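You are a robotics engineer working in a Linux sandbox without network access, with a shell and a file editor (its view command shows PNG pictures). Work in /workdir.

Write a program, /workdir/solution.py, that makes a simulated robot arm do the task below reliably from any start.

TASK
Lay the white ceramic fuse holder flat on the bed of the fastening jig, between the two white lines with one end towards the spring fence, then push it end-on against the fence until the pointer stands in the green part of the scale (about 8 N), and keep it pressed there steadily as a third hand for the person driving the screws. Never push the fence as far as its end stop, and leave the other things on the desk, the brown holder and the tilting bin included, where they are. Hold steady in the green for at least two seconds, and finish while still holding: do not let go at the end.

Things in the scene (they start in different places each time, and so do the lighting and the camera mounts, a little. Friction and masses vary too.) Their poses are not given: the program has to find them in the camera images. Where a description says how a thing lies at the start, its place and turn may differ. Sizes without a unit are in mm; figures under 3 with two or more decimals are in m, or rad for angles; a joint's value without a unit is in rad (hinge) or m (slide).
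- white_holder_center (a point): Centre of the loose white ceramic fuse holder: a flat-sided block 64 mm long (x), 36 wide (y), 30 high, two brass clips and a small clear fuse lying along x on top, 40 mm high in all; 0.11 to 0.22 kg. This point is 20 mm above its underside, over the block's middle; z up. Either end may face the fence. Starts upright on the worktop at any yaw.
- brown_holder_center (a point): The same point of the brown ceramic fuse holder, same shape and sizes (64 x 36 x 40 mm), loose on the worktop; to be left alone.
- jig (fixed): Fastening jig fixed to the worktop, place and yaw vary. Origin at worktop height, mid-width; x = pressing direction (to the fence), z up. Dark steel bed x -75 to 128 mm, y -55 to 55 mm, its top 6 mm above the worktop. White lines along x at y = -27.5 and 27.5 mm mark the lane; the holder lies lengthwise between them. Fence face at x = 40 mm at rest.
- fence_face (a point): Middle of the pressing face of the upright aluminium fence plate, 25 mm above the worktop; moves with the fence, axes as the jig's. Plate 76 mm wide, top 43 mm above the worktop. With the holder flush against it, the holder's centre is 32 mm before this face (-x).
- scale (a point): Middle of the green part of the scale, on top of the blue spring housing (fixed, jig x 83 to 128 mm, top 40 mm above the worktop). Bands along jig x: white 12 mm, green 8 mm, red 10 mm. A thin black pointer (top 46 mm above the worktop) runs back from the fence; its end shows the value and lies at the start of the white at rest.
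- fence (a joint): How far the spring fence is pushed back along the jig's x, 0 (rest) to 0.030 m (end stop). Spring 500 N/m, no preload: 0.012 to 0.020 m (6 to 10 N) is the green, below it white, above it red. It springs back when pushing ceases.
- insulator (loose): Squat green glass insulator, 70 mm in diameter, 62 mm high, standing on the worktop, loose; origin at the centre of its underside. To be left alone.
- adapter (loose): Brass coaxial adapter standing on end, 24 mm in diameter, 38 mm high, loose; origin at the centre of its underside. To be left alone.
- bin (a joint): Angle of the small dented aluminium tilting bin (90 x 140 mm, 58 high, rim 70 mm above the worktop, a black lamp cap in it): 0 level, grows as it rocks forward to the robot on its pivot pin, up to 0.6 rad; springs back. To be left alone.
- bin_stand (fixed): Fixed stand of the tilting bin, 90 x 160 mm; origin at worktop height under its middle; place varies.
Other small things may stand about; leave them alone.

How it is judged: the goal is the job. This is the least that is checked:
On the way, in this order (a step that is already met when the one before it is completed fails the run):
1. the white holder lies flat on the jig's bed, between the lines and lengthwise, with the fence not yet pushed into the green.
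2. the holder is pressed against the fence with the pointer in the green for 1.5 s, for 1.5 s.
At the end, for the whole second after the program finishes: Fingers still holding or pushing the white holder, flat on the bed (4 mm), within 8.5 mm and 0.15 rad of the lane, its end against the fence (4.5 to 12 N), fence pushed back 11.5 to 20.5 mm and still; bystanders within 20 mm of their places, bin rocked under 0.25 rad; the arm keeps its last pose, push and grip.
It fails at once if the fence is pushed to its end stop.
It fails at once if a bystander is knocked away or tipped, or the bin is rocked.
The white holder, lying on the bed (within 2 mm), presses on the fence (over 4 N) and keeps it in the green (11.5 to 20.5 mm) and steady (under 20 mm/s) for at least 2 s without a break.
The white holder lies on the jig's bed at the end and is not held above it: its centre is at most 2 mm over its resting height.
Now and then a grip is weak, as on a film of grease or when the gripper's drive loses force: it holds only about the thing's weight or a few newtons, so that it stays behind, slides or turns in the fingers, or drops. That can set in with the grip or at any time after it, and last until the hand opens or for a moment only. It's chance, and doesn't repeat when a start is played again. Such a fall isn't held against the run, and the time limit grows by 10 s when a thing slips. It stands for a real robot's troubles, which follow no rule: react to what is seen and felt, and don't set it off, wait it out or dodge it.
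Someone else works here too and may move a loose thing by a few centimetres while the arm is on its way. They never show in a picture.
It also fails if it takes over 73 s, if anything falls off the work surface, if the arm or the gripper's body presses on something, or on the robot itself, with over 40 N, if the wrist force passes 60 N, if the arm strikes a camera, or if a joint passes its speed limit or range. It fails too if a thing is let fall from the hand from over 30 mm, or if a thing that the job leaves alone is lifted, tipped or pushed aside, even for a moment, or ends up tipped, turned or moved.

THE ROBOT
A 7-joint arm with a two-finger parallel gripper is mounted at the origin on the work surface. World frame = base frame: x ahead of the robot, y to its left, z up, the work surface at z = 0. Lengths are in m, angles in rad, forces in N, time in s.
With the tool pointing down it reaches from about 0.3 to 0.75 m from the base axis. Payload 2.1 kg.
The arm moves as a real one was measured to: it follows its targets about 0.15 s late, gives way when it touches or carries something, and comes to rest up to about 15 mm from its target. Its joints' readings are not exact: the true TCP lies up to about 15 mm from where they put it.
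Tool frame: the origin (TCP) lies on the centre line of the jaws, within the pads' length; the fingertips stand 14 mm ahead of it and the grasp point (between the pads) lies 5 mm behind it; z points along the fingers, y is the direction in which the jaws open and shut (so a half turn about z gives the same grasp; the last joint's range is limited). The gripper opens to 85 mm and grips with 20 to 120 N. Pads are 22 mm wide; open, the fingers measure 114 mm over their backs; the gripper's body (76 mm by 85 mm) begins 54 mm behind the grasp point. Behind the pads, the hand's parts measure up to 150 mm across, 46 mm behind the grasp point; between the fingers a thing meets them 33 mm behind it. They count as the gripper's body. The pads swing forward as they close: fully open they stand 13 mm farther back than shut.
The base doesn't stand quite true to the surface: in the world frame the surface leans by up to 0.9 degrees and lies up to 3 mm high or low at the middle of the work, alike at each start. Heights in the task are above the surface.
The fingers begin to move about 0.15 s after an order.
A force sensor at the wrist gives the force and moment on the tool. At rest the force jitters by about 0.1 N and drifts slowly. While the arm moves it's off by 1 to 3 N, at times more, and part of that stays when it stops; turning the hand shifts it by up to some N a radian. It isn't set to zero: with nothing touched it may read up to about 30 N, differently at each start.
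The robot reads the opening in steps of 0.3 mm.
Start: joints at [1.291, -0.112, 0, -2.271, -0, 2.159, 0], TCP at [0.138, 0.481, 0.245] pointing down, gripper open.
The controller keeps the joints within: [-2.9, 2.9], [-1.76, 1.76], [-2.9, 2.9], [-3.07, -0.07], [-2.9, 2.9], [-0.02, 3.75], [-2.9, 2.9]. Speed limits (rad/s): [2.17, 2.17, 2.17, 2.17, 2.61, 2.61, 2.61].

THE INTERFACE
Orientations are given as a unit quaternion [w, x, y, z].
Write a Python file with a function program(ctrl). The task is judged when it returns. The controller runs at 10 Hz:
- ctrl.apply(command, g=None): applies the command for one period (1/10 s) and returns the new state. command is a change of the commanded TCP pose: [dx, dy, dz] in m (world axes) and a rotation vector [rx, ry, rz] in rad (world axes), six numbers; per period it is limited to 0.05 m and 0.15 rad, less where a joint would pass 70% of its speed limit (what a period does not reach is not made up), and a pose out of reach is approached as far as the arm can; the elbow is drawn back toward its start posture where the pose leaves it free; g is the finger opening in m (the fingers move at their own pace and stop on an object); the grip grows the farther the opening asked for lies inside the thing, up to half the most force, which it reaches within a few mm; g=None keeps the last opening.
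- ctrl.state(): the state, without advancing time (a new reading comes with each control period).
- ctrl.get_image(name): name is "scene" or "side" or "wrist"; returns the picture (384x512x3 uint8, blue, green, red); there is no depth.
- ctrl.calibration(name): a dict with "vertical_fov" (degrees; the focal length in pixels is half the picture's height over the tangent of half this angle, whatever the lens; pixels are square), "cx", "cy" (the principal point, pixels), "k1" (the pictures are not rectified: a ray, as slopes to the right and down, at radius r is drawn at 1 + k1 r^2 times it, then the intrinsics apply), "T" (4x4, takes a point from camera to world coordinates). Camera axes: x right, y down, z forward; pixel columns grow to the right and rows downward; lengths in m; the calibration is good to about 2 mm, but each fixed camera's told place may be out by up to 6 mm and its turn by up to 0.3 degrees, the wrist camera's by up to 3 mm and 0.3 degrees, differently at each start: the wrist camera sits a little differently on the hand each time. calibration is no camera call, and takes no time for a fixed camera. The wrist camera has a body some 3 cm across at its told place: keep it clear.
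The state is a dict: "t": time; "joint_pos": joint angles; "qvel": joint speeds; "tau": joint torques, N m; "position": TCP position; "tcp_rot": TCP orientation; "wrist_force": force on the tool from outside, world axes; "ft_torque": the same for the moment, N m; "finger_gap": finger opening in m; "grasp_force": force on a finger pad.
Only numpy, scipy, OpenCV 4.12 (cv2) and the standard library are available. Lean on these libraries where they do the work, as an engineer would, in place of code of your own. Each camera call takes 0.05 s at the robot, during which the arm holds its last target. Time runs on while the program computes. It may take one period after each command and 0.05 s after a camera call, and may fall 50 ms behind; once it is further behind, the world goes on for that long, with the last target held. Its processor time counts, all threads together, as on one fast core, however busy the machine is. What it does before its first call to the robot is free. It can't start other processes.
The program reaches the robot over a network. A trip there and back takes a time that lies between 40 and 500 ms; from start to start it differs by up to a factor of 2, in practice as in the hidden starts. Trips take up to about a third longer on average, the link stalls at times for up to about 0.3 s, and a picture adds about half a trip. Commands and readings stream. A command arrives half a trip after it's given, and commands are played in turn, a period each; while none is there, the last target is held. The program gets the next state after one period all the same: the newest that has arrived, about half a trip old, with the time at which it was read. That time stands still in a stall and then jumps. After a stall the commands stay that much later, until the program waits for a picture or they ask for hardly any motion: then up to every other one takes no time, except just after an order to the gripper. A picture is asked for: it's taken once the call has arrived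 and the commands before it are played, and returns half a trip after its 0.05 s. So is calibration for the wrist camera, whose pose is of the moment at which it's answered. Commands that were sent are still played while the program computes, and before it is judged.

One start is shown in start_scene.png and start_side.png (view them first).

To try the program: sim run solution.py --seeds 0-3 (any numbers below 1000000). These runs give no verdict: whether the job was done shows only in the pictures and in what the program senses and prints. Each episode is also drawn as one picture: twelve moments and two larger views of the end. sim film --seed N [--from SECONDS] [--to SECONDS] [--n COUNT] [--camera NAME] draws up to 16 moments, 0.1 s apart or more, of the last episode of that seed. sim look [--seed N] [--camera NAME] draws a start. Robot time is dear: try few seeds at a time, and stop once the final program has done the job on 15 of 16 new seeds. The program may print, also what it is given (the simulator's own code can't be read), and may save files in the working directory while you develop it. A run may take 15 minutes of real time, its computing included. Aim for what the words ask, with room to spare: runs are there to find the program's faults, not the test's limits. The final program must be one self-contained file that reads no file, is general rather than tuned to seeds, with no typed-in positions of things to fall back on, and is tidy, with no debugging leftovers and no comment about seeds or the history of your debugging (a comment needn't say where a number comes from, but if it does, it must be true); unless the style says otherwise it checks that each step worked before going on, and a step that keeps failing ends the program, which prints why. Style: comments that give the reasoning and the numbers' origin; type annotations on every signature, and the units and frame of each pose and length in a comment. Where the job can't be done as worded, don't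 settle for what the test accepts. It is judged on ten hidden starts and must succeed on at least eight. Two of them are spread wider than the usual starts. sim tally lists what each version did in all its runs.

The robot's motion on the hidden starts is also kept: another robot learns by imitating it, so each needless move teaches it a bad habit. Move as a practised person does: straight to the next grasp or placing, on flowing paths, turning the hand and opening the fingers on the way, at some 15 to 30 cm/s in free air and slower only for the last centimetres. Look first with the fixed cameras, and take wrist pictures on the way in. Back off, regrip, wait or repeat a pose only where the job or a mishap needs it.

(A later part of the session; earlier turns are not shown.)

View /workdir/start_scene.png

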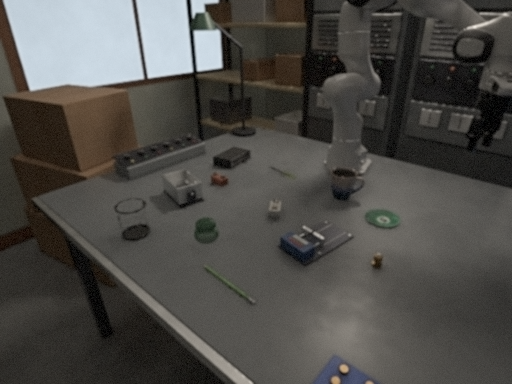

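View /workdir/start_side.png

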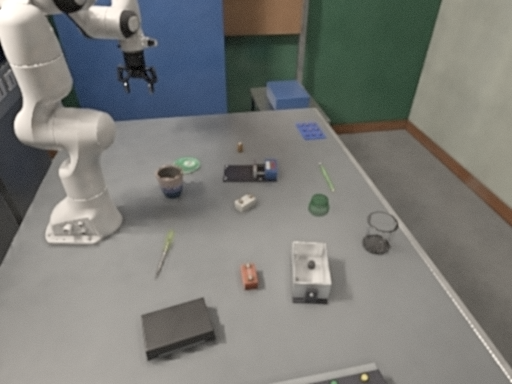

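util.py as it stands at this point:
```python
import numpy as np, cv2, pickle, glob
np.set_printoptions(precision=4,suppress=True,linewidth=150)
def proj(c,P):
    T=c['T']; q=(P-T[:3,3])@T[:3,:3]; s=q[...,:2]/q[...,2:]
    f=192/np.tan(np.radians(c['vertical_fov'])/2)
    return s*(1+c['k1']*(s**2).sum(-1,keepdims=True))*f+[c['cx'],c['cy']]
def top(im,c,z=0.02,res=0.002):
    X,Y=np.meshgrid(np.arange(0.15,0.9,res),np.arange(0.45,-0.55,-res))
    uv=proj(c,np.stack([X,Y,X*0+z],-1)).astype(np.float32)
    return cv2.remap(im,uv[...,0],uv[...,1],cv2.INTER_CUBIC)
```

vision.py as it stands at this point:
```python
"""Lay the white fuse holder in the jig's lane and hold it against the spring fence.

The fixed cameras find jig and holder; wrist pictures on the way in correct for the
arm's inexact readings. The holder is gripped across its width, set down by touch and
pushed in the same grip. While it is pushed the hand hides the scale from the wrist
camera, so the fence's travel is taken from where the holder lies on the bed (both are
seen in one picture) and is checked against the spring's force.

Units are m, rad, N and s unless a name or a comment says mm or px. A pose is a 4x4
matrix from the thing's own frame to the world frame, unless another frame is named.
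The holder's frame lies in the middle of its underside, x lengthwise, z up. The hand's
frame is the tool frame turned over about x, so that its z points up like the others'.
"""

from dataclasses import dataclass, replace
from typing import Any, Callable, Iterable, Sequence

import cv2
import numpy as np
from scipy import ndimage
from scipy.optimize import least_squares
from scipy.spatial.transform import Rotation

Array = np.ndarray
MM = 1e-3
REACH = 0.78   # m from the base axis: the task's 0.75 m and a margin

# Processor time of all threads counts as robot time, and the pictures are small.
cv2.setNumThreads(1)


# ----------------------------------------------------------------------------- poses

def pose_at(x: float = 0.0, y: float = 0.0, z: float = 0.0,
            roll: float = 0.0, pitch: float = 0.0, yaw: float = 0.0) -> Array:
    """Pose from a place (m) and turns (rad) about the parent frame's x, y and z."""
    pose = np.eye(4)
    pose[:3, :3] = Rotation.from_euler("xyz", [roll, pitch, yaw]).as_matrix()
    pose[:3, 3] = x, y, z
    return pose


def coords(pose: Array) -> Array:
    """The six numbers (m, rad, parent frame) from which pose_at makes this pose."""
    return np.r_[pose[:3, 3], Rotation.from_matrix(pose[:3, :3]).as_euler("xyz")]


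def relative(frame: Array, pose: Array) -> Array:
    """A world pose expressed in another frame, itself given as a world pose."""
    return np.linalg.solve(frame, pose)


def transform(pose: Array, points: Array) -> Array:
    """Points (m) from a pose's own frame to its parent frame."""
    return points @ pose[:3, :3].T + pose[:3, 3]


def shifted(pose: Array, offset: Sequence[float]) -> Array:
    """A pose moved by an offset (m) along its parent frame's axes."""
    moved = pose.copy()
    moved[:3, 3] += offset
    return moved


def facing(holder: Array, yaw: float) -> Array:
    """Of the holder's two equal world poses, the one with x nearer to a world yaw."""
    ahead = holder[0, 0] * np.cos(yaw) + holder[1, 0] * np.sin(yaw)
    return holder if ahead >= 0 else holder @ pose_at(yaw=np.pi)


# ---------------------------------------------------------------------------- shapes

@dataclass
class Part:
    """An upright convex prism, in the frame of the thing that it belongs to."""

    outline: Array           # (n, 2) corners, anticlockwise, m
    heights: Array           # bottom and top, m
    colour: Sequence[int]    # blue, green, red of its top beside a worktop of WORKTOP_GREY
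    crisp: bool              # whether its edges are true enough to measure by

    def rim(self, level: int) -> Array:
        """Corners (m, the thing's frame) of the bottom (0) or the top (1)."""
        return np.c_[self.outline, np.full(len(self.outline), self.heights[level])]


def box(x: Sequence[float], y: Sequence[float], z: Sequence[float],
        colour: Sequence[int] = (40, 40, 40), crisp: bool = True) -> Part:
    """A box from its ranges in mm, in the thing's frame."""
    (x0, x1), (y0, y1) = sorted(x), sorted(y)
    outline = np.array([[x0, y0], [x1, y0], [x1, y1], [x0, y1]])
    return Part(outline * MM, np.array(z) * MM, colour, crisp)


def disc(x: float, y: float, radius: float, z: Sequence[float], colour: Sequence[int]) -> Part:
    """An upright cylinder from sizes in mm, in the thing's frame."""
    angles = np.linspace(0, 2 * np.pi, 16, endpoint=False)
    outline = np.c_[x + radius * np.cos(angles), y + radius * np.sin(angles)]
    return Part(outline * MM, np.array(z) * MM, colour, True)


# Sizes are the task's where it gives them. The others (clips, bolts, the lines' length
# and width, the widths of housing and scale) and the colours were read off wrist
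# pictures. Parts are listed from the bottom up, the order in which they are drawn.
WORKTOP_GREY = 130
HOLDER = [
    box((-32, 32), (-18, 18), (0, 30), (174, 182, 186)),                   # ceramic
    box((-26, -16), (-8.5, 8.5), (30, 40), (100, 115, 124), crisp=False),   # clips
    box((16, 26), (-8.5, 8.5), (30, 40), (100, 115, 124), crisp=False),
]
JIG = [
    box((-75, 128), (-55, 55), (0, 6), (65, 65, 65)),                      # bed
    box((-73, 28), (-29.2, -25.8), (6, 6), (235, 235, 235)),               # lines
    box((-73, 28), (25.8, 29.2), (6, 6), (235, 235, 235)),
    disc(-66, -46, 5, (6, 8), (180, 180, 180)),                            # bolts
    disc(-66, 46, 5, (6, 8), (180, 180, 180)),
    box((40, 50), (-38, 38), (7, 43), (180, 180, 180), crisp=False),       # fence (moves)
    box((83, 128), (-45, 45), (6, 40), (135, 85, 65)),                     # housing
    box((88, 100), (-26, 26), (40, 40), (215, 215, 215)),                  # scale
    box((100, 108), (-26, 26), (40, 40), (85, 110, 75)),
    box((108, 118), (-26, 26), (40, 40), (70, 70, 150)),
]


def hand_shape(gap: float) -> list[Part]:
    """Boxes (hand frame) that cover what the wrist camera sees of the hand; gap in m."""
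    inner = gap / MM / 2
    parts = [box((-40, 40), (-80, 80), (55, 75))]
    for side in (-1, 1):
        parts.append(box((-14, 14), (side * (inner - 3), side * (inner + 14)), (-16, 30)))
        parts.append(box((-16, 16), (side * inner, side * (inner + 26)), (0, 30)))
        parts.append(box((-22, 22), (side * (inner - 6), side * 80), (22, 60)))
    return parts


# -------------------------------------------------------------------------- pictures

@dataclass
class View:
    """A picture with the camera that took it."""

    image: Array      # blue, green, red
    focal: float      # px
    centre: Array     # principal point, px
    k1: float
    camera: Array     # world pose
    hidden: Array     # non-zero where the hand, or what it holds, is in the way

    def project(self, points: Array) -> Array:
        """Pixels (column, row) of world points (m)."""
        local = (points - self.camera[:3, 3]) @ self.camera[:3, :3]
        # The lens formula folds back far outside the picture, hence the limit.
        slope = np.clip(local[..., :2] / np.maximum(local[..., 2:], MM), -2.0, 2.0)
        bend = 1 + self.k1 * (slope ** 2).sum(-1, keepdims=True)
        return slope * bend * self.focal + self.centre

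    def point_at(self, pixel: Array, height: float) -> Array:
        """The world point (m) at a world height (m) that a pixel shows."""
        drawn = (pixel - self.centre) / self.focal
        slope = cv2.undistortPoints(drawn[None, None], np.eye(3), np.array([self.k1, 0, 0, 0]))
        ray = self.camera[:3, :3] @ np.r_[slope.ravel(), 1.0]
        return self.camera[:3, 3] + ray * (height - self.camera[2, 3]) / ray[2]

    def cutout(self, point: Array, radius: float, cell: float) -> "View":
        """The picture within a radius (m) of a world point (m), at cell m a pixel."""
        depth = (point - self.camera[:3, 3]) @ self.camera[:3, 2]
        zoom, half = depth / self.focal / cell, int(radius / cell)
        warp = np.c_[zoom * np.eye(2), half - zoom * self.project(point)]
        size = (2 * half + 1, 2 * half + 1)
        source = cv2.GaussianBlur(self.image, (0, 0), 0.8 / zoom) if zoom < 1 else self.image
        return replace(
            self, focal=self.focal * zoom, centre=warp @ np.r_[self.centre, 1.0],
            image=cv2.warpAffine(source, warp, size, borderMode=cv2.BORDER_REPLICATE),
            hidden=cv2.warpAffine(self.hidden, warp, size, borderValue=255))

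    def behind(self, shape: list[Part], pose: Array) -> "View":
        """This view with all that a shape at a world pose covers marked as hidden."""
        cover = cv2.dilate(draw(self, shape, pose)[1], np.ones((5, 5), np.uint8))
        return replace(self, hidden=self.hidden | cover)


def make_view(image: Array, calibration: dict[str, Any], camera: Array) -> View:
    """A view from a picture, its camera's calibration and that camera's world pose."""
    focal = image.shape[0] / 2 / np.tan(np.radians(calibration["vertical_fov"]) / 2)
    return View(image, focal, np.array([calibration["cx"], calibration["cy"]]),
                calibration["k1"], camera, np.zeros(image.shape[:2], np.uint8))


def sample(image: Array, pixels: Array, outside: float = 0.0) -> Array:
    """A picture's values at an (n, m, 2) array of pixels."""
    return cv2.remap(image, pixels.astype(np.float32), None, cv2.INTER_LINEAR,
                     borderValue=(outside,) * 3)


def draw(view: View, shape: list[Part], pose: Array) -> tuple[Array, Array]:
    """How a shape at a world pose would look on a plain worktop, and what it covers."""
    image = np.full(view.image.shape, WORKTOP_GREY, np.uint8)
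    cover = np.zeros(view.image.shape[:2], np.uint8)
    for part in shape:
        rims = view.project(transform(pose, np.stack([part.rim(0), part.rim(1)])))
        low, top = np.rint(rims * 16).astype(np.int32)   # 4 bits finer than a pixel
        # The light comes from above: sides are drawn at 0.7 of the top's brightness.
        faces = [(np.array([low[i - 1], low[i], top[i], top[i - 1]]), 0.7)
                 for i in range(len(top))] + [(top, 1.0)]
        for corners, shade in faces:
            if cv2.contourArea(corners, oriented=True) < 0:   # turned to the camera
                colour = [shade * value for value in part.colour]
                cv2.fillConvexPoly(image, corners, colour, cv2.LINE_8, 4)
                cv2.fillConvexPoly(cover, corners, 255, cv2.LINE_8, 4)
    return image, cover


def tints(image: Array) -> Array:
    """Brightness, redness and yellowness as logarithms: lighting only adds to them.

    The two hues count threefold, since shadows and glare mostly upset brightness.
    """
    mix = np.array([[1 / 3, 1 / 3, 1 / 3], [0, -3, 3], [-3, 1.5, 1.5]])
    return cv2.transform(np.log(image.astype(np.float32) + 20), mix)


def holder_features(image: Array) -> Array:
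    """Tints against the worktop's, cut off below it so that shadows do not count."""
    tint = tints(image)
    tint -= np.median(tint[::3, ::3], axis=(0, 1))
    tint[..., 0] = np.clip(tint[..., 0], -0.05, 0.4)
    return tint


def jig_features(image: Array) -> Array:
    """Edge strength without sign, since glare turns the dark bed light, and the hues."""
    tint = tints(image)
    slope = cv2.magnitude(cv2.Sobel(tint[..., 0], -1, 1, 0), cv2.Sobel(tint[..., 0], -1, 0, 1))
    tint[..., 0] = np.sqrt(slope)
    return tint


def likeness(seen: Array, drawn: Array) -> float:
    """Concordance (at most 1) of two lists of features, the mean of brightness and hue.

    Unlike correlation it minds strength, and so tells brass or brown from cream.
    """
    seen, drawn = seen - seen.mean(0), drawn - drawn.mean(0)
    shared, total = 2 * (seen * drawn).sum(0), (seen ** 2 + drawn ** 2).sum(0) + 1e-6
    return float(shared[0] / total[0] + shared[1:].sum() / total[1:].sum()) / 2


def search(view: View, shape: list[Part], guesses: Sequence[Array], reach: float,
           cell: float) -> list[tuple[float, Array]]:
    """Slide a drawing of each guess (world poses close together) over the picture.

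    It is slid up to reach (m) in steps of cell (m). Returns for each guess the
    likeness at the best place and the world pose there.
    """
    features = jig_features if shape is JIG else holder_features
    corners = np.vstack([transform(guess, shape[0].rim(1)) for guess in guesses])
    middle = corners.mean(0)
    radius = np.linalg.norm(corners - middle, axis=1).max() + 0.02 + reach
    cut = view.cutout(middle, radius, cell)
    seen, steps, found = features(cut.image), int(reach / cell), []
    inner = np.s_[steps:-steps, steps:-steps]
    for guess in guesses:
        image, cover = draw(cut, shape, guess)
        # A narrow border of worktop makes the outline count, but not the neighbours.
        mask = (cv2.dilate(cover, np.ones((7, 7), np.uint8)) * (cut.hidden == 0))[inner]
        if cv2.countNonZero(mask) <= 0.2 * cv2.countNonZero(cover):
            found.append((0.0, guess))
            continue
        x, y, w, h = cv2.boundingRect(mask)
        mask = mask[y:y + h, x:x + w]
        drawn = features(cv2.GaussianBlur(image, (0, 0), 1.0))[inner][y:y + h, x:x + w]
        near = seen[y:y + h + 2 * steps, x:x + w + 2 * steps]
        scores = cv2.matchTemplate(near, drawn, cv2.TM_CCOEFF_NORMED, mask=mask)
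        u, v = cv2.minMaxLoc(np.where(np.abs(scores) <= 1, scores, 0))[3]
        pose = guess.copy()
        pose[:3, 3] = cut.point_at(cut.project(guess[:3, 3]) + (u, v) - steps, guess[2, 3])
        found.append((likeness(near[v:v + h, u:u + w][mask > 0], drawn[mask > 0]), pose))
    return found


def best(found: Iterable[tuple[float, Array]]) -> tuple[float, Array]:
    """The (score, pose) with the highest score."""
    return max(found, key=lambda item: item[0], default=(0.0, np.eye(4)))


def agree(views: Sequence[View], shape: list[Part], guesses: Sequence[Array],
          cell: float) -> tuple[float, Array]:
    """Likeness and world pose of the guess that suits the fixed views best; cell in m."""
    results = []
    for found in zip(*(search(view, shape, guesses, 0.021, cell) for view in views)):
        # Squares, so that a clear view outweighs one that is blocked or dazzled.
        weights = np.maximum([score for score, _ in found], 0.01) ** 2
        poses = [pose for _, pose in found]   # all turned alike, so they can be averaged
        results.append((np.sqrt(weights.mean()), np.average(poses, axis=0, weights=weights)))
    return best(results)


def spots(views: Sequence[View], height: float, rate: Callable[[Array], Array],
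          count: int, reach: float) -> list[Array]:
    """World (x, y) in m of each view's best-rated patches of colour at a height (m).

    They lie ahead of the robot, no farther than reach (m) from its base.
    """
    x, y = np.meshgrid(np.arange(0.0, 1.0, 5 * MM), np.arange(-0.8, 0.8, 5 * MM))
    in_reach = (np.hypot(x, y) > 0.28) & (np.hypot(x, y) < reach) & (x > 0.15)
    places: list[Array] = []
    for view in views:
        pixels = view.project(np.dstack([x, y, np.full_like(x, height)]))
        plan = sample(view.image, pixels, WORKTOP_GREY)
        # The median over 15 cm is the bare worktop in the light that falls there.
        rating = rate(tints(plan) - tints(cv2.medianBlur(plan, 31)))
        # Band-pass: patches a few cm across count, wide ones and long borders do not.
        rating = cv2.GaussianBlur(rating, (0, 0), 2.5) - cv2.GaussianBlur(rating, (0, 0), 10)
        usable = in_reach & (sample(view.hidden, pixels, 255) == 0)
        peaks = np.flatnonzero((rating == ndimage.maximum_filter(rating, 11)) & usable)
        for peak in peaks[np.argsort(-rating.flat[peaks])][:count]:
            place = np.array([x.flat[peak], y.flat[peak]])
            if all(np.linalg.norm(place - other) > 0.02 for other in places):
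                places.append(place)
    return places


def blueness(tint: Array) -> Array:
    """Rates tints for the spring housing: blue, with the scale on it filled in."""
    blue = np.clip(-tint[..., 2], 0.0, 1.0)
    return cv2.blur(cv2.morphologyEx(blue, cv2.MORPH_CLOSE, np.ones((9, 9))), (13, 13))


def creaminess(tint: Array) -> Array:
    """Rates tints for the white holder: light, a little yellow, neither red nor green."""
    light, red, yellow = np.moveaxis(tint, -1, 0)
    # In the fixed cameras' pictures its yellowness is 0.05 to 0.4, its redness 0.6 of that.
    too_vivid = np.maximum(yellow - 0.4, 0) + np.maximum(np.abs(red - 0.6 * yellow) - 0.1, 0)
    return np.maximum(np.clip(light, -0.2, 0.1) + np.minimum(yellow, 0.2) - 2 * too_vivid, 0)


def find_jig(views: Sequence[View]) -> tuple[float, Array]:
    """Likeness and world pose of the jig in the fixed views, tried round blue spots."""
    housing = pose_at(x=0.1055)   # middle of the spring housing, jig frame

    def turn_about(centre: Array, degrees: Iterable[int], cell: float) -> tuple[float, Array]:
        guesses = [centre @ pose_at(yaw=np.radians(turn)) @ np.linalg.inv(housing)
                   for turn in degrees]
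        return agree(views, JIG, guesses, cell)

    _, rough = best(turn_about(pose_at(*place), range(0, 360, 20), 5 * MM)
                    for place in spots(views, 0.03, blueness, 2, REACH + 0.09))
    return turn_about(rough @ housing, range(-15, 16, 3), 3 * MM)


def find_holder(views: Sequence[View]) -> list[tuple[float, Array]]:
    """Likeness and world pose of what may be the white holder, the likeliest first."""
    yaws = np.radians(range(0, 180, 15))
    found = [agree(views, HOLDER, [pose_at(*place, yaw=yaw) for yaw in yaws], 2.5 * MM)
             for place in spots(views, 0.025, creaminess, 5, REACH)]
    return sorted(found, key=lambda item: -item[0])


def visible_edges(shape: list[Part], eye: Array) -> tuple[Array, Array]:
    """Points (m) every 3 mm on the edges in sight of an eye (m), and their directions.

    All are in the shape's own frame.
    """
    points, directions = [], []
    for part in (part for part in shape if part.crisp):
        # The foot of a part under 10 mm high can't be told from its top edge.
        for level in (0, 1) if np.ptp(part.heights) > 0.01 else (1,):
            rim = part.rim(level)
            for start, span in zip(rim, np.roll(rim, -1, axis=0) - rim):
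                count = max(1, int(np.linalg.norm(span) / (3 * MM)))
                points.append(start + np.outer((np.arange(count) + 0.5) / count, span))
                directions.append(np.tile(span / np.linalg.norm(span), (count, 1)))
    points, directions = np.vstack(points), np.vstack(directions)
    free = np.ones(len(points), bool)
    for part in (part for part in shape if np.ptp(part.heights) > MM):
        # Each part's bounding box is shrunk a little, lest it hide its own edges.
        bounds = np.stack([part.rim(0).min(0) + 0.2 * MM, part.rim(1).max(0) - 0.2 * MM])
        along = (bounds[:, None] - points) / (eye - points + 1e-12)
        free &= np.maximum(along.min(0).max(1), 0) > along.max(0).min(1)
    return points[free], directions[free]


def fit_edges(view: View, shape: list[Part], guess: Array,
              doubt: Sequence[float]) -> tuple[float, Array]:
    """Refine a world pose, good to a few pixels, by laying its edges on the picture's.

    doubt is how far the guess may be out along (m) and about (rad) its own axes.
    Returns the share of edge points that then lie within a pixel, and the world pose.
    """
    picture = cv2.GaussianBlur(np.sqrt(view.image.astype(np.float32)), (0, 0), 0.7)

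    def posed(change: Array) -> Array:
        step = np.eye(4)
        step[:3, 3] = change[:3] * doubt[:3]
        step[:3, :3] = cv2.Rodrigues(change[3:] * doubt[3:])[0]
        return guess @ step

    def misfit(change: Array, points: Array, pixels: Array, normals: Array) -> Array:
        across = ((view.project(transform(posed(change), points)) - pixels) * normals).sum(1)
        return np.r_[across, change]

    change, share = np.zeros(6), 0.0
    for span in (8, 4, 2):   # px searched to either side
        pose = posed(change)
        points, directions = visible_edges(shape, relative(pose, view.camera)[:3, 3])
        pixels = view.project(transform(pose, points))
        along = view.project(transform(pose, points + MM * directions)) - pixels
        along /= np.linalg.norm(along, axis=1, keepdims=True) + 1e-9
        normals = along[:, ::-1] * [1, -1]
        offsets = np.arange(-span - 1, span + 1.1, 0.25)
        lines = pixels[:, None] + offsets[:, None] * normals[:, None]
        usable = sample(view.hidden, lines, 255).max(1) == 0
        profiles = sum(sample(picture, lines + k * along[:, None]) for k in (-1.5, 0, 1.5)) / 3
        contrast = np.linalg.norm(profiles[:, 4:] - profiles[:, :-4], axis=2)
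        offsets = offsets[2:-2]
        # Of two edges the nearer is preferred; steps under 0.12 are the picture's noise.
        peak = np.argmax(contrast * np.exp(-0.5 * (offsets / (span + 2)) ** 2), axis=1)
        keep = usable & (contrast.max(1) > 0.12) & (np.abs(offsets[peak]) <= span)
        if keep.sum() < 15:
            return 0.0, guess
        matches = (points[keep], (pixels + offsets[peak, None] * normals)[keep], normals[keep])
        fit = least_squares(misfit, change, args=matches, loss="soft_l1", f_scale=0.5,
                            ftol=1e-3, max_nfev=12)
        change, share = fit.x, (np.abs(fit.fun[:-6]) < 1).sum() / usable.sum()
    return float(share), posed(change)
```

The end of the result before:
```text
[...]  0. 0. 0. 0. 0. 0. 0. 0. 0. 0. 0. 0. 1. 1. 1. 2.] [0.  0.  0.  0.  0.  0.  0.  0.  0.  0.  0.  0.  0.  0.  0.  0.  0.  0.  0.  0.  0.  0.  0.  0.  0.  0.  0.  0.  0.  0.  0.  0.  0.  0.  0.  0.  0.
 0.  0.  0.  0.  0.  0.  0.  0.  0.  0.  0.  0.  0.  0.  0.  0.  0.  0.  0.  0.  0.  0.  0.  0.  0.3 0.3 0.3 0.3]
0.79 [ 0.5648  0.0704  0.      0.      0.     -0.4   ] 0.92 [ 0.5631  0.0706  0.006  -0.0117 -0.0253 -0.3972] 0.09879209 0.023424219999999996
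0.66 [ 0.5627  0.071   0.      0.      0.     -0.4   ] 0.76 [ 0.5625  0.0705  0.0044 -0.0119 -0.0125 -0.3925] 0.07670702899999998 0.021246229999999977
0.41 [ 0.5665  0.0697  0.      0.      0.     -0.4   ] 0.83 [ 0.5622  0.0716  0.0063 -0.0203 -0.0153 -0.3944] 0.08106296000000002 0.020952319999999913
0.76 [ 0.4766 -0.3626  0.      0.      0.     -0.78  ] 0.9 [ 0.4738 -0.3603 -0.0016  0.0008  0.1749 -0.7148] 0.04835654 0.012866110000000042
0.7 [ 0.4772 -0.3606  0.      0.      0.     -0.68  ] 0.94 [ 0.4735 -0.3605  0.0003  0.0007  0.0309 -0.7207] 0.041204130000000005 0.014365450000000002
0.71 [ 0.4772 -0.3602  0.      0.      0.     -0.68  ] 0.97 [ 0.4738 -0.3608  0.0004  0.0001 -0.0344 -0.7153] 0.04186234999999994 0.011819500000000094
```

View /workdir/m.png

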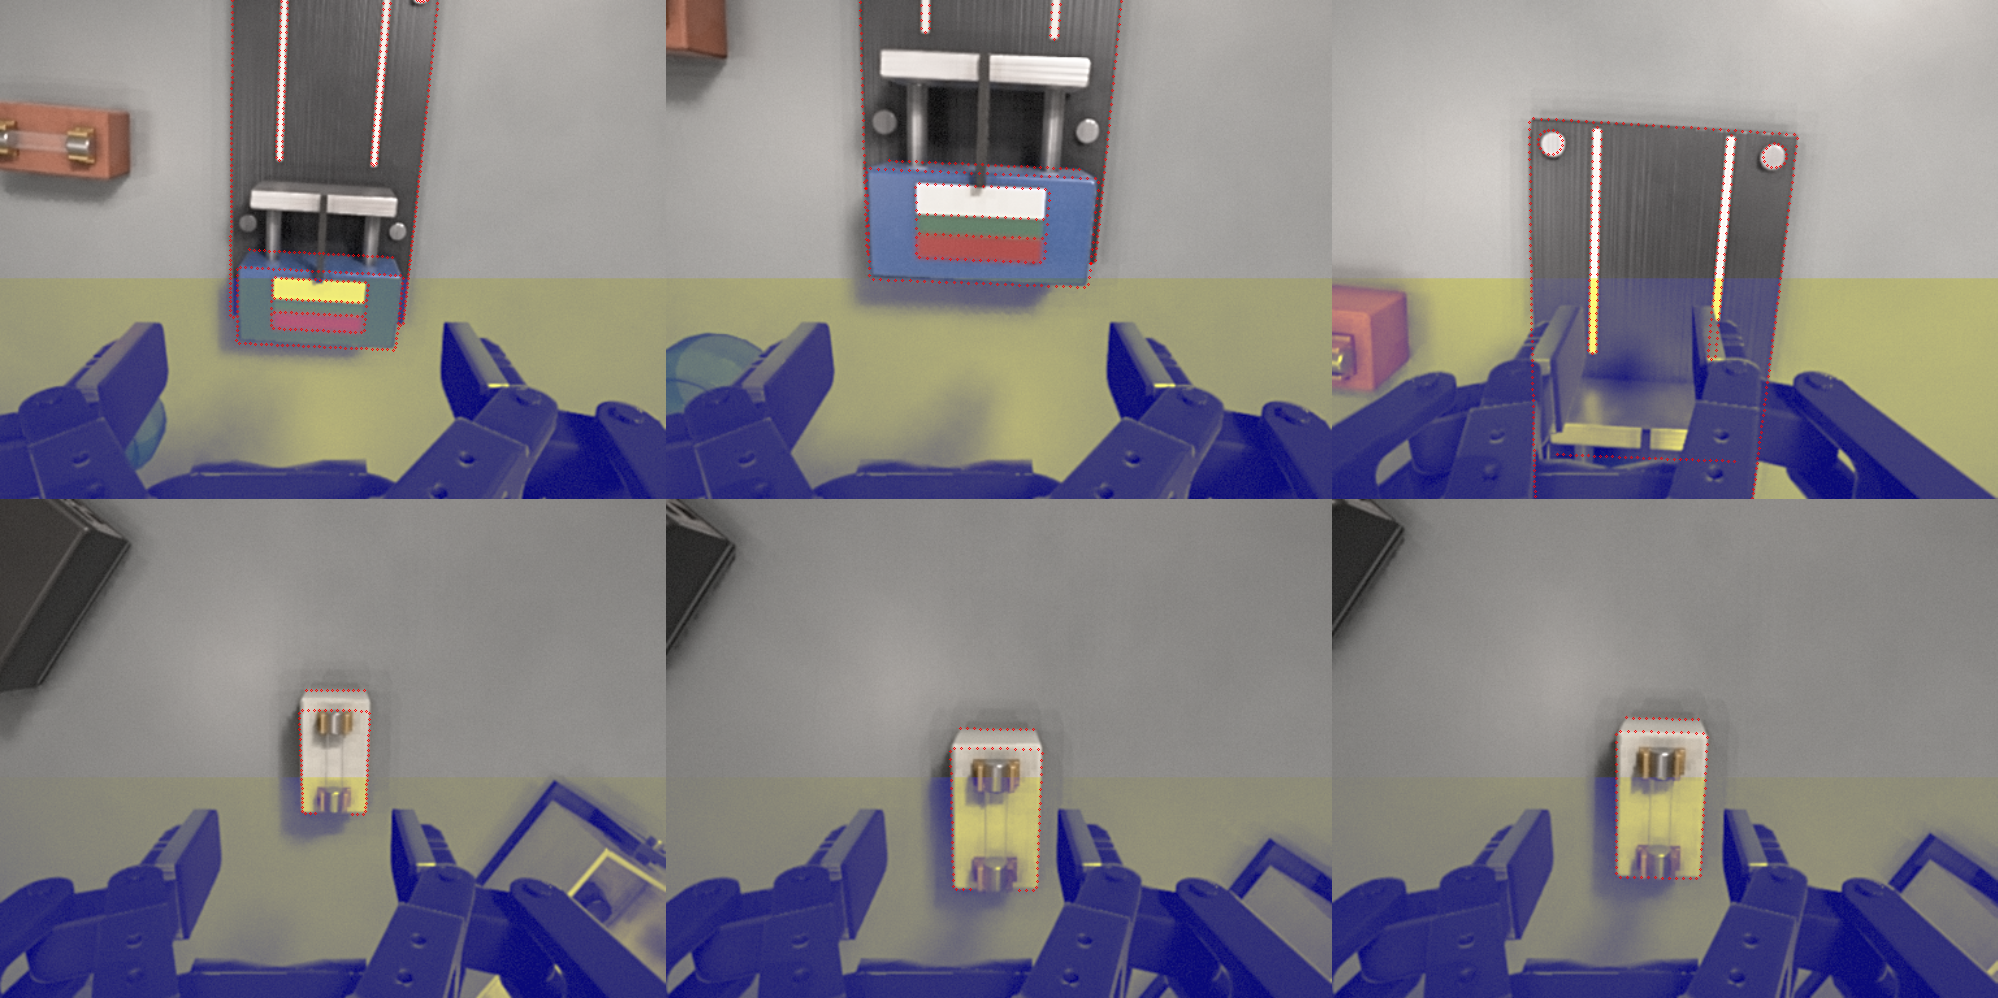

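```bash
cd /workdir; python3 - <<'E'
s=open('/workdir/vision.py').read()
s=s.replace("parts = [box((-40, 40), (-80, 80), (55, 75))]","parts = [box((-20, 20), (-80, 80), (70, 90))]")
s=s.replace('''    box((-26, -16), (-8.5, 8.5), (30, 40), (100, 115, 124), crisp=False),   # clips
    box((16, 26), (-8.5, 8.5), (30, 40), (100, 115, 124), crisp=False),
''','''    box((-26, -16), (-9, 9), (30, 31), (95, 115, 128)),                    # clips' feet
    box((16, 26), (-9, 9), (30, 31), (95, 115, 128)),
    box((-25, -17), (-7.5, 7.5), (31, 40), (100, 115, 124), crisp=False),  # clips, fuse caps
    box((17, 25), (-7.5, 7.5), (31, 40), (100, 115, 124), crisp=False),
''')
s=s.replace('''        return np.r_[across, change]''','''        # arcsinh tames false matches, such as the edge of a shadow.
        return np.r_[np.arcsinh(2 * across) / 2, change]''')
s=s.replace('''least_squares(misfit, change, args=matches, loss="soft_l1", f_scale=0.5,
                            ftol=1e-3, max_nfev=12)''','''least_squares(misfit, change, args=matches, ftol=1e-4, max_nfev=20)''')
s=s.replace("(np.abs(fit.fun[:-6]) < 1)","(np.abs(fit.fun[:-6]) < np.arcsinh(2) / 2)")
s=s.replace("holder_features","patches").replace("jig_features","contours")
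s=s.replace('''           cell: float) -> list[tuple[float, Array]]:''','''           cell: float, features: Filter) -> list[tuple[float, Array]]:''').replace("    features = contours if shape is JIG else patches\n","")
s=s.replace('''          cell: float) -> tuple[float, Array]:
    """Likeness and world pose of the guess''','''          cell: float, features: Filter) -> tuple[float, Array]:
    """Likeness and world pose of the guess''').replace("0.021, cell)","0.021, cell, features)").replace("JIG, guesses, cell)","JIG, guesses, cell, contours)").replace("for yaw in yaws], 2.5 * MM)","for yaw in yaws], 2.5 * MM, patches)")
s=s.replace("rate: Callable[[Array], Array]","rate: Filter").replace("Array = np.ndarray\n","Array = np.ndarray\nFilter = Callable[[Array], Array]\n")
s=s.replace('''        mask = (cv2.dilate(cover, np.ones((7, 7), np.uint8)) * (cut.hidden == 0))[inner]
        if cv2.countNonZero(mask) <= 0.2 * cv2.countNonZero(cover):
            found.append((0.0, guess))
            continue
''','''        mask = (cv2.dilate(cover, np.ones((7, 7), np.uint8)) * (cut.hidden == 0))[inner]
        if cv2.countNonZero(mask) <= 0.05 * cv2.countNonZero(cover):
            found.append((0.0, guess))
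            continue
''')
s=s.replace("from dataclasses","from collections import deque\nfrom dataclasses")
open('/workdir/vision.py','w').write(s)
E
cat > motion.py <<'E'


def is_white(view: View, holder: Array) -> bool:
    """Whether the top of a holder at this world pose is white rather than brown."""
    shoulders = np.array([[[x, y, 30] for x in (-10, 0, 10) for y in (-12, 12)]]) * MM
    tint = tints(sample(view.image, view.project(transform(holder, shoulders))))
    return bool(np.abs(np.median(tint, axis=(0, 1))[1:]).max() < 0.6)


def sight_loose_holder(view: View, guess: Array) -> Array | None:
    """World pose of the upright white holder in a wrist view, near a guessed world pose.

    If it is not where it was, it may have been moved, and is sought farther at any yaw.
    """
    x, y, z, _, _, yaw = coords(guess)
    for turns, reach, cell in ((np.arange(-0.3, 0.31, 0.1), 0.03, 1.5 * MM),
                               (np.arange(-1.5, 1.6, 0.15), 0.09, 2 * MM)):
        guesses = [pose_at(x, y, z, yaw=yaw + turn) for turn in turns]
        score, rough = best(search(view, HOLDER, guesses, reach, cell, contours))
        share, pose = fit_edges(view, HOLDER, rough, (0.01, 0.01, 0.01, 0.01, 0.01, 0.1))
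        if score > 0.4 and share > 0.55 and is_white(view, pose):
            return pose
    return None


def sight_held_holder(view: View, guess: Array) -> Array | None:
    """World pose of the holder in the fingers, from the world pose that it should have.

    The flat pads fix its roll and yaw, but it may have slid or pitched between them.
    """
    pivot = pose_at(z=0.02)   # middle of the pads' contact, holder frame
    fits = []
    for pitches, drops in (((0.0,), (0.0,)), (np.arange(-0.6, 0.61, 0.15), (-0.006, 0.006))):
        guesses = [shifted(guess @ pivot @ pose_at(pitch=pitch) @ np.linalg.inv(pivot),
                           (0, 0, -drop)) for pitch in pitches for drop in drops]
        found = sorted(search(view, HOLDER, guesses, 0.03, 1.5 * MM, contours),
                       key=lambda item: -item[0])
        fits += [fit_edges(view, HOLDER, rough, (0.005, 0.003, 0.005, 0.005, 0.05, 0.02))
                 for _, rough in found[:3]]
        if best(fits)[0] > 0.7:
            break
    share, pose = best(fits)
    return pose if share > 0.5 else None


def sight_jig(view: View, guess: Array, rough: bool) -> Array | None:
    """World pose of the jig in a wrist view, from a guessed world pose.

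    A rough guess is the fixed cameras': their error and the arm's add up to some 25 mm.
    """
    if rough:
        guesses = [guess @ pose_at(z=z, yaw=yaw)
                   for z in (-0.01, 0.0, 0.01) for yaw in (-0.06, 0.0, 0.06)]
        _, guess = best(search(view, JIG, guesses, 0.036, 2 * MM, contours))
    share, pose = fit_edges(view, JIG, guess, (0.005, 0.005, 0.008, 0.02, 0.02, 0.05))
    return pose if share > 0.5 else None


# ------------------------------------------------------------------------------- arm

PERIOD = 0.1        # s
TURN_RATE = 1.0     # rad/s; with the base's own turn, under the controller's 1.8 rad/s


class Arm:
    """Streams smooth paths to the controller and trims away the arm's steady error."""

    def __init__(self, ctrl: Any) -> None:
        self.ctrl = ctrl
        # Asked once, at rest: later camera poses follow from the hand's without a call.
        self.lens = ctrl.calibration("wrist")
        self.state = ctrl.state()
        self.mount = relative(self.hand, self.lens["T"])   # camera pose, hand frame
        self.sent = self.hand                              # commanded world pose
        self.goals = deque([coords(self.hand)] * 6, maxlen=6)   # as coords, newest last
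        self.trim = np.zeros(6)                            # commanded less goal, as coords
        self.forces = deque([self.state["wrist_force"]], maxlen=3)
        self.zero = self.force_reading
        self.bearing: float | None = None   # N to bear down with, in place of a set height

    @property
    def hand(self) -> Array:
        """World pose of the hand by the joints' readings."""
        pose = pose_at(*self.state["position"])
        pose[:3, :3] = Rotation.from_quat(self.state["tcp_rot"], scalar_first=True).as_matrix()
        return pose @ pose_at(roll=np.pi)

    @property
    def goal(self) -> Array:
        """World pose that the hand was last asked to take."""
        return pose_at(*self.goals[-1])

    @property
    def force_reading(self) -> Array:
        """Wrist force (N, world axes), the median of three against jolts."""
        return np.median(self.forces, axis=0)

    @property
    def force(self) -> Array:
        """Force on the hand (N, world axes) since the sensor was tared."""
        return self.force_reading - self.zero

    def tare(self) -> None:
        """Take the present force as none; call with the hand at rest and touching nothing."""
        self.zero = self.force_reading

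    def step(self, goal: Array, opening: float | None = None) -> None:
        """Head for a world pose for one period, with a finger opening (m) if given."""
        self.goals.append(self.unwrapped(goal))
        command = pose_at(*(self.goals[-1] + self.trim))
        turn = Rotation.from_matrix(command[:3, :3] @ self.sent[:3, :3].T).as_rotvec()
        before = self.state["t"]
        self.state = self.ctrl.apply(np.r_[command[:3, 3] - self.sent[:3, 3], turn], opening)
        self.sent = command
        if self.state["t"] > before:   # a stalled link repeats the old reading
            self.forces.append(self.state["wrist_force"])
            self.update_trim()

    def update_trim(self) -> None:
        """Integral action against joint friction and the arm's give under load."""
        # Readings trail the goals by 3 to 4 periods, so only what lies outside the goals
        # of 2 to 5 periods ago is error. With that delay a gain of 0.15 barely overshoots.
        past, actual = np.array(self.goals)[:4], self.unwrapped(self.hand)
        error = np.clip(actual, past.min(0), past.max(0)) - actual
        if self.bearing is not None:
            error[2] = (self.force[2] - self.bearing) / ARM_STIFFNESS
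        most = np.repeat([5 * MM, 0.02], 3)
        self.trim = np.clip(self.trim + 0.15 * np.clip(error, -most, most), -6 * most, 6 * most)

    def unwrapped(self, pose: Array) -> Array:
        """A world pose as coords (m, rad), its yaw within half a turn of the last goal's."""
        values = coords(pose)
        values[5] = np.unwrap([self.goals[-1][5], values[5]])[1]
        return values

    def follow(self, legs: Sequence[tuple[Array, float]], opening: float | None = None,
               until: Callable[[], bool] | None = None) -> bool:
        """Flow through legs of (world pose, speed in m/s); True if until cut it short."""
        knots = np.array([self.goals[-1]] + [coords(pose) for pose, _ in legs])
        knots[:, 5] = np.unwrap(knots[:, 5])
        moves = np.diff(knots, axis=0)
        spans = np.maximum(np.linalg.norm(moves[:, :3], axis=1) / [speed for _, speed in legs],
                           np.linalg.norm(moves[:, 3:], axis=1) / TURN_RATE)
        times = np.r_[0.0, np.cumsum(spans + 1e-6)]
        # A moving mean over 0.5 s eases start and stop, and rounds the corners.
        clock = np.arange(-PERIOD, times[-1] + 3 * PERIOD, PERIOD)
        path = np.stack([np.interp(clock, times, values) for values in knots.T], axis=1)
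        for values in ndimage.uniform_filter1d(path, 5, axis=0, mode="nearest"):
            self.step(pose_at(*values), opening)
            if until is not None and until():
                return True
        return False

    def stay(self, seconds: float, opening: float | None = None,
             until: Callable[[], bool] | None = None) -> bool:
        """Keep the goal for a time, with a finger opening (m); True if until cut it short."""
        for _ in range(round(seconds / PERIOD)):
            self.step(self.goal, opening)
            if until is not None and until():
                return True
        return False

    def halt(self) -> None:
        """Give up the rest of a move: the goal becomes the pose that the hand has now."""
        self.goals.extend([self.unwrapped(self.hand)] * 6)

    def look(self) -> View:
        """A wrist view, with the hand itself marked as hidden."""
        image = self.ctrl.get_image("wrist")
        self.state = self.ctrl.state()
        self.forces.append(self.state["wrist_force"])
        self.goals.extend([self.goals[-1]] * 6)   # the arm has caught up meanwhile
        view = make_view(image, self.lens, self.hand @ self.mount)
        return view.behind(hand_shape(self.state["finger_gap"]), self.hand)


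# ------------------------------------------------------------------------------- job

ARM_STIFFNESS = 1500.0

# From the task; lengths in m, places in the jig's frame.
BED_TOP = 6 * MM
FENCE_REST = 40 * MM
HALF_LENGTH = 32 * MM
WIDTH = 36 * MM
SPRING = 500.0              # N/m
MID_GREEN = 16 * MM         # fence travel; the green reaches 4 mm to either side

# Finger openings, m.
OPEN = WIDTH + 20 * MM      # room for the aim's error, yet slim beside a close neighbour
SHUT = WIDTH - 8 * MM       # gives the full grip, and shuts clearly further if it is empty

# Heights of the TCP above the holder's underside, m.
GRIP_HEIGHT = 0.023         # pads cover the block's upper 20 mm; knuckles clear the bin's rim
NEAR_HEIGHT = 0.075         # last look: fingertips 20 mm over the clips
FAR_HEIGHT = 0.15           # first look: wide enough to show a holder that was moved
GRIP = pose_at(x=-1 * MM, z=GRIP_HEIGHT)   # the hand's pose in the holder's frame

CARRY_HEIGHT = 0.09         # m of lift: 20 mm over the bin's rim, the tallest thing listed
LAY_X = -4 * MM             # holder's middle, jig frame: its end 12 mm short of the fence
BEARING = 3.5               # N onto the bed: above the sensor's error, yet little friction

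# Speeds, m/s.
FREE, CLOSE, CREEP = 0.28, 0.09, 0.02


class Mishap(Exception):
    """A step went wrong in a way that a new grip may mend."""


class GiveUp(Exception):
    """The job cannot go on."""


class Job:
    """The steps of the job, and what is known of the things between them."""

    def __init__(self, ctrl: Any) -> None:
        self.ctrl = ctrl
        self.arm = Arm(ctrl)
        views = self.fixed_views()
        score, self.jig = find_jig(views)       # world pose
        if score < 0.42:
            raise GiveUp("the fixed cameras do not show the jig")
        self.jig_is_rough = True
        self.holder = self.survey(views)        # world pose when last seen loose
        self.held = np.linalg.inv(GRIP)         # the holder's pose in the hand's frame

    def fixed_views(self) -> list[View]:
        """New pictures from both fixed cameras."""
        lenses = {name: self.ctrl.calibration(name) for name in ("side", "scene")}
        return [make_view(self.ctrl.get_image(name), lens, lens["T"])
                for name, lens in lenses.items()]

    def survey(self, views: Sequence[View]) -> Array:
        """World pose of the white holder by the fixed cameras."""
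        score, holder = best(find_holder([view.behind(JIG[5:], self.jig) for view in views]))
        if score < 0.42:
            raise GiveUp("the fixed cameras do not show the white holder standing upright")
        return self.oriented(holder)

    def oriented(self, holder: Array) -> Array:
        """The holder's world pose with that end ahead which is to face the fence.

        Halfway between the jig's yaw and the arm's bearing keeps both the turn in the
        air and the last joint's angle small.
        """
        outward = holder[:2, 3] / np.linalg.norm(holder[:2, 3])
        x, y = outward + self.jig[:2, 0]
        return facing(holder, np.arctan2(y, x))

    def on_jig(self) -> Array:
        """The gripped holder's place and turn in the jig's frame, as coords (m, rad)."""
        return coords(relative(self.jig, self.arm.hand @ self.held))

    def travel(self) -> float:
        """How far (m) the gripped holder's end stands beyond the fence's rest position."""
        return self.on_jig()[0] + HALF_LENGTH - FENCE_REST

    def push_force(self) -> float:
        """Force (N) with which the hand pushes along the lane."""
        return float(-self.arm.force @ self.jig[:3, 0])

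    def hand_for(self, x: float, lift: float = 0.0) -> Array:
        """World pose of the hand with the holder's middle at jig x, lift over the bed (m)."""
        return self.jig @ pose_at(x=x, z=BED_TOP + lift) @ np.linalg.inv(self.held)

    def is_empty(self) -> bool:
        """Whether the fingers have shut further than the holder would let them."""
        return self.arm.state["finger_gap"] < WIDTH - 4 * MM

    def sight_holder(self) -> bool:
        """Update the loose holder's pose from a wrist picture; False if it is not seen."""
        holder = sight_loose_holder(self.arm.look(), self.holder)
        if holder is not None:
            self.holder = holder
        return holder is not None

    def sight_holder_and_jig(self) -> None:
        """Update both poses from one wrist picture, so that the camera's errors cancel."""
        view = self.arm.look()
        holder = None if self.is_empty() else sight_held_holder(view, self.arm.hand @ self.held)
        if holder is None:
            raise Mishap("the holder is not seen in the fingers")
        self.held = relative(self.arm.hand, holder)
        jig = sight_jig(view.behind(HOLDER, holder), self.jig, self.jig_is_rough)
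        if jig is not None:
            self.jig, self.jig_is_rough = jig, False
        elif self.jig_is_rough:
            raise GiveUp("the wrist camera does not show the jig")

    def above_holder(self, height: float) -> Array:
        """World pose of the hand, ready to grip, at a height (m) over the holder's underside."""
        return shifted(self.holder @ GRIP, (0, 0, height - GRIP_HEIGHT))

    def approach(self) -> None:
        """Swing to above the holder, turning and setting the fingers on the way."""
        start, end = self.arm.goals[-1], self.arm.unwrapped(self.above_holder(FAR_HEIGHT))
        legs = []
        for share in np.linspace(0, 1, 9)[1:]:
            values = start + share * (end - start)
            legs.append(values)
        # Bow the line outward where it would pass nearer than 0.38 m to the base.
        middle = (start[:2] + end[:2]) / 2
        radius = np.linalg.norm(middle)
        bow = middle / radius * max(0.0, min(0.38, np.linalg.norm(start[:2])) - radius)
        self.arm.follow([(shifted(pose_at(*(start + share * (end - start))),
                                  np.r_[4 * share * (1 - share) * bow, 0]), FREE)
                         for share in np.linspace(0.125, 1, 8)], OPEN)
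        if not self.sight_holder():
            raise Mishap("the wrist camera does not show the holder where it was")

    def descend(self) -> None:
        """Come down to just over the holder, and look whether it is still there."""
        self.arm.follow([(self.above_holder(NEAR_HEIGHT + 0.02), 0.2),
                         (self.above_holder(NEAR_HEIGHT), 0.15)], OPEN)
        if not self.sight_holder():
            raise Mishap("the holder is no longer under the hand")

    def grip(self) -> None:
        """Put the open fingers round the holder and shut them."""
        arm, target = self.arm, self.holder @ GRIP
        arm.tare()
        # Sideways errors are taken out before the fingertips reach the clips.
        height = min(relative(self.holder, arm.goal)[2, 3], 0.06)
        legs = [(self.above_holder(height), CLOSE), (target, CLOSE)]
        if arm.follow(legs, OPEN, until=lambda: np.linalg.norm(arm.force) > 10):
            arm.halt()
            raise Mishap("the fingers met something on the way down")
        arm.stay(0.8, until=lambda: np.linalg.norm(relative(target, arm.hand)[:3, 3]) < 4 * MM)
        arm.stay(1.0, SHUT, until=lambda: arm.state["grasp_force"] > 25 or self.is_empty())
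        if abs(arm.state["finger_gap"] - WIDTH) > 4 * MM:
            raise Mishap("the fingers did not shut on the holder's sides")
        # The pads centre and square the holder; the rest of its pose stays as it lay.
        x, _, z, _, pitch, _ = coords(relative(arm.hand, self.holder))
        self.held = pose_at(x=x, z=z, pitch=pitch)

    def carry(self) -> None:
        """Lift the holder over its neighbours and bring it above the lane."""
        arm = self.arm
        lifted = shifted(arm.goal, (0, 0, CARRY_HEIGHT))
        # Until the wrist camera has seen the jig, keep back from the fence and as high.
        legs = [(lifted, 0.18), (self.hand_for(LAY_X - 0.008, CARRY_HEIGHT - BED_TOP), FREE),
                (self.hand_for(LAY_X - 0.008, 0.04), 0.15)]
        if arm.follow(legs, until=self.is_empty):
            raise Mishap("the holder slipped out of the fingers")
        arm.stay(0.2)
        self.sight_holder_and_jig()

    def lay(self) -> None:
        """Lower the holder into the lane until the bed is felt to carry it."""
        arm = self.arm
        arm.tare()
        legs = [(self.hand_for(LAY_X, 0.02), CLOSE), (self.hand_for(LAY_X, 0.006), CLOSE),
                (self.hand_for(LAY_X, -0.012), CREEP)]
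        touched = arm.follow(legs, until=lambda: self.is_empty() or arm.force[2] > (
            2.5 if self.on_jig()[2] < BED_TOP + 4 * MM else 8.0))
        if not touched or self.is_empty() or not in_lane(self.on_jig()):
            raise Mishap("the holder did not come to lie in the lane")
        arm.bearing = BEARING

    def push(self) -> None:
        """Slide the holder along the lane until the fence stands in the middle of the green."""
        arm = self.arm
        target = self.hand_for(FENCE_REST + MID_GREEN - HALF_LENGTH)
        target[2, 3] = arm.goal[2, 3]   # the height is left to the bearing force

        def blocked() -> bool:
            return self.push_force() > 14.0   # the end stop is at 15 N

        arm.follow([(target, CREEP)], until=blocked)
        arm.stay(2.0, until=lambda: blocked() or abs(self.travel() - MID_GREEN) < MM)
        if blocked():
            raise Mishap("the holder is harder to push than the spring")

    def hold(self) -> None:
        self.sight_holder_and_jig()
        self.arm.stay(2.5)
        self.sight_holder_and_jig()

    def run(self) -> None:
        self.approach(); self.descend(); self.grip(); self.carry(); self.lay(); self.push(); self.hold()


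def in_lane(place: Array) -> bool:
    """Whether a holder at these coords (m, rad, jig frame) lies lengthwise in the lane."""
    x, y, z, _, _, yaw = place
    return -0.04 < x < 0.03 and abs(y) < 6 * MM and abs(z - BED_TOP) < 5 * MM and abs(yaw) < 0.1


def program(ctrl: Any) -> None:
    """Do the job, and return with the holder still pressed against the fence."""
    try:
        Job(ctrl).run()
    except (GiveUp, Mishap) as reason:
        print(f"Stopped: {reason}.")
E
cat > devtail.py <<'E'


# ---- dev logging
import pickle as _pk, time as _tm, traceback as _tb
np.set_printoptions(precision=3,suppress=True,linewidth=170)
_L={'steps':[],'calls':[],'imgs':[]}; _ph=['']; _Q=[]
_sc=np.array([1e3]*3+[1]*3)
class _C:
    def __init__(s,c): s.c=c
    def __getattr__(s,n): return getattr(s.c,n)
    def get_image(s,n):
        im=s.c.get_image(n); _L['imgs'].append((n,im,s.c.state(),s.c.calibration(n) if n!='wrist' else None)); return im
_J=[None]
def _wrapm(n):
    f=getattr(Job,n)
    def g(self,*a,**k):
        _J[0]=self; old=_ph[0]; _ph[0]=n
        try: return f(self,*a,**k)
        finally:
            _ph[0]=old; A=self.arm
            print(f"{A.state['t']:.1f} {n}: err",((coords(A.hand)-coords(A.goal))*1e3).round(0),'F',A.force.round(1),'g',round(A.state['finger_gap']*1e3,1),round(A.state['grasp_force']),*(('held',(coords(self.held)*1e3).round(0)) if n in('grip','sight_holder_and_jig') else ()),*(('onjig',(self.on_jig()*1e3).round(1),'Fx',round(self.push_force(),1)) if n not in('approach','descend','grip') else ()))
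    setattr(Job,n,g)
for _n in 'approach descend grip carry lay push hold sight_holder_and_jig release recover'.split():
    if hasattr(Job,_n): _wrapm(_n)
def _wrapf(n):
    f=globals()[n]
    def g(*a):
        _Q.clear(); t=_tm.process_time(); r=f(*a); _L['calls'].append((n,dict(vars(a[0])),a[1:],r))
        print('     ',n,None if r is None else (coords(r)*1e3).round(1),' '.join(_Q),f'{_tm.process_time()-t:.2f}s'); return r
    globals()[n]=g
for _n in 'sight_loose_holder sight_held_holder sight_jig'.split(): _wrapf(_n)
_fe,_se,_st=fit_edges,search,Arm.step
def fit_edges(*a):
    r=_fe(*a); _Q.append(f'e{r[0]:.2f}'); return r
def search(*a):
    r=_se(*a); _Q.append(f's{best(r)[0]:.2f}'); return r
def _step(self,*a,**k):
    _st(self,*a,**k); j=_J[0]
    _L['steps'].append((_ph[0],self.state,self.goals[-1].copy(),self.trim.copy(),self.force,j.on_jig(),j.push_force(),coords(self.hand)))
Arm.step=_step
_prog=program
def program(ctrl):
    try: _prog(_C(ctrl))
    except Exception: print(_tb.format_exc())
    name=f"{ctrl.calibration('side')['T'][0,3]*1e6:.0f}"; print('log',name)
    _pk.dump(_L,open(f'/workdir/data/run_{name}.pkl','wb'))
E
cat > show.py <<'E'
import sys
from solution import *
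from util import *
out=[]
for name in sys.argv[1].split(','):
  L=pickle.load(open(f'data/run_{name}.pkl','rb'))
  for n,v,a,r in L['calls']:
    v=View(**v);sh=JIG if n=='sight_jig' else HOLDER
    if n!='sight_jig' or not out: out.append(v.image.copy());cv2.drawContours(out[-1],cv2.findContours(v.hidden,1,1)[0],-1,(255,100,0))
    p=a[0] if r is None else r
    for u in v.project(transform(p,visible_edges(sh,relative(p,v.camera)[:3,3])[0])): cv2.circle(out[-1],tuple((u+.5).astype(int)),1,(0,0,255) if r is None else (0,200,0))
  if len(sys.argv)>2:
    for ph,s,g,tr,F,oj,fx,h in L['steps']:
        if ph in sys.argv[2].split(','): print(ph,f"{s['t']:.2f}",'err',((h-g)*1e3).round(0),'trim',(tr[:3]*1e3).round(1),'oj',(oj*1e3).round(1),f"Fx {fx:.1f} Fz {F[2]:.1f} g {s['finger_gap']*1e3:.1f} {s['grasp_force']:.0f}",s['ft_torque'].round(2))
out+=[out[0]*0]*(-len(out)%4)
cv2.imwrite('m.png',np.vstack([np.hstack(out[i:i+4]) for i in range(0,len(out),4)]))
E
cat vision.py motion.py > solution.py; cat solution.py devtail.py > dev.py; sim run dev.py --seeds 0-1
```

```text
seed 0: ran (22.35 s, 1.94 s of it while the program computed)
  peaks (forces smoothed over 0.04 s; joint_speed as a share of its limit): {'wrist_N': 10.0, 'joint_speed': 0.27}
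  printed:
          sight_loose_holder [ 475.3 -366.7   -2.9   -1.1  -10.5 -730.5] s0.63 e0.92 0.05s
    6.0 approach: err [ -3.  -3.   1. -12. -22.  19.] F [ 0.8 -2.6  0.1] g 56.1 0
          sight_loose_holder [ 475.7 -360.6   -1.6   -0.6  -20.1 -717.7] s0.64 e0.85 0.05s
    7.2 descend: err [ -3.   3.  -1.  -3.  27. -18.] F [ 0.7 -2.  -0.3] g 56.1 0
    9.0 grip: err [ 2. -2.  2.  4. -3. 16.] F [-0.1  0.  -0. ] g 34.9 61 held [ -2.   0. -25.   0.   3.   0.]
          sight_held_holder [ 523.8   77.4   52.8   -6.6  -11.4 -401.4] s0.44 e0.93 0.02s
          sight_jig [ 563.4   70.8    7.4    0.5  -14.8 -403.3] s0.23 e0.68 0.08s
    12.2 sight_holder_and_jig: err [-9.  1.  3. -6.  1. -3.] F [ 0.3  0.2 -2. ] g 34.9 61 held [ -4.   0. -21.  -1.  -9.   3.] onjig [-38.4  -9.5  46.   -7.1   3.4   1.9] Fx -0.2
    12.2 carry: err [-9.  1.  3. -6.  1. -3.] F [ 0.3  0.2 -2. ] g 34.9 61 onjig [-38.4  -9.5  46.   -7.1   3.4   1.9] Fx -0.2
    14.1 lay: err [-3. -0.  9. -4. -4. -7.] F [-1.7  0.3  4.6] g 34.9 62 onjig [-6.6 -1.6  3.9 -4.1 -4.4 -6.6] Fx 1.6
    17.9 push: err [-1.  2. 10. -1.  7.  1.] F [-7.8  5.2  3.5] g 34.9 62 onjig [22.2  1.   4.1 -1.2  6.5  1.5] Fx 9.2
          sight_held_holder [ 584.5   62.6   11.9   -1.5  -13.2 -402.2] s0.43 e0.93 0.02s
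          sight_jig [ 562.5   71.2    5.3   12.2  -20.1 -392.3] e0.90 0.02s
    18.1 sight_holder_and_jig: err [-1.  1. 10. -2.  6.  1.] F [-7.8  5.3  3.5] g 34.9 62 held [ -4.   0. -21.  -1. -14.   3.] onjig [ 23.7   0.5   6.1 -13.9   6.8 -10. ] Fx 9.2
          sight_held_holder [ 584.7   61.3   11.9   -3.5  -14.4 -402.6] s0.45 e0.89 0.02s
          sight_jig [ 562.6   71.3    5.3   11.8  -18.6 -392.6] e0.90 0.02s
    20.9 sight_holder_and_jig: err [-1. -0. 10. -3.  5. -0.] F [-7.4  5.9  4.1] g 34.9 62 held [ -4.   0. -21.  -2. -14.   4.] onjig [ 24.4  -0.7   6.1 -15.5   4.  -10.1] Fx 9.0
    20.9 hold: err [-1. -0. 10. -3.  5. -0.] F [-7.4  5.9  4.1] g 34.9 62 onjig [ 24.4  -0.7   6.1 -15.5   4.  -10.1] Fx 9.0
    log 354235
seed 1: ran (13.21 s, 1.87 s of it while the program computed)
  peaks (forces smoothed over 0.04 s; joint_speed as a share of its limit): {'wrist_N': 6.87, 'joint_speed': 0.42}
  printed:
          sight_loose_holder [ 620.9 -317.8   -1.7  -16.9   -1.8 1043.1] s0.72 e0.74 0.05s
    5.9 approach: err [-5. -1. -1. -5. 19.  8.] F [ 0.9 -0.6 -0.4] g 56.1 0
          sight_loose_holder [ 616.6 -311.1   -0.7    0.   -15.1 1054.6] s0.67 e0.85 0.05s
    7.0 descend: err [ -3.   5.  -1.  28. -14.  13.] F [-0.2  0.2 -0.3] g 56.1 0
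    8.6 grip: err [ 2. -1.  0.  0.  1.  2.] F [ 0.2 -0.3  0.6] g 35.5 29 held [  1.   0. -23.   0.  -1.   0.]
          sight_held_holder None s0.19 e0.23 s0.48 e0.35 e0.35 e0.29 0.15s
    11.7 sight_holder_and_jig: err [ -6.   1.   3. -13.  -4.  -2.] F [-0.2 -0.3 -1.9] g 34.9 62 held [  1.   0. -23.   0.  -1.   0.] onjig [-17.2   2.8  49.3 -13.1  -4.3  -2.1] Fx 0.3
    11.7 carry: err [ -6.   1.   3. -13.  -4.  -2.] F [-0.2 -0.3 -1.9] g 34.9 62 onjig [-17.2   2.8  49.3 -13.1  -4.3  -2.1] Fx 0.3
    Stopped: the holder is not seen in the fingers.
    log 353878
seed 0 drawn, picture: /workdir/pics/film_7_0.png
seed 1 drawn, picture: /workdir/pics/film_7_1.png
2 run
```

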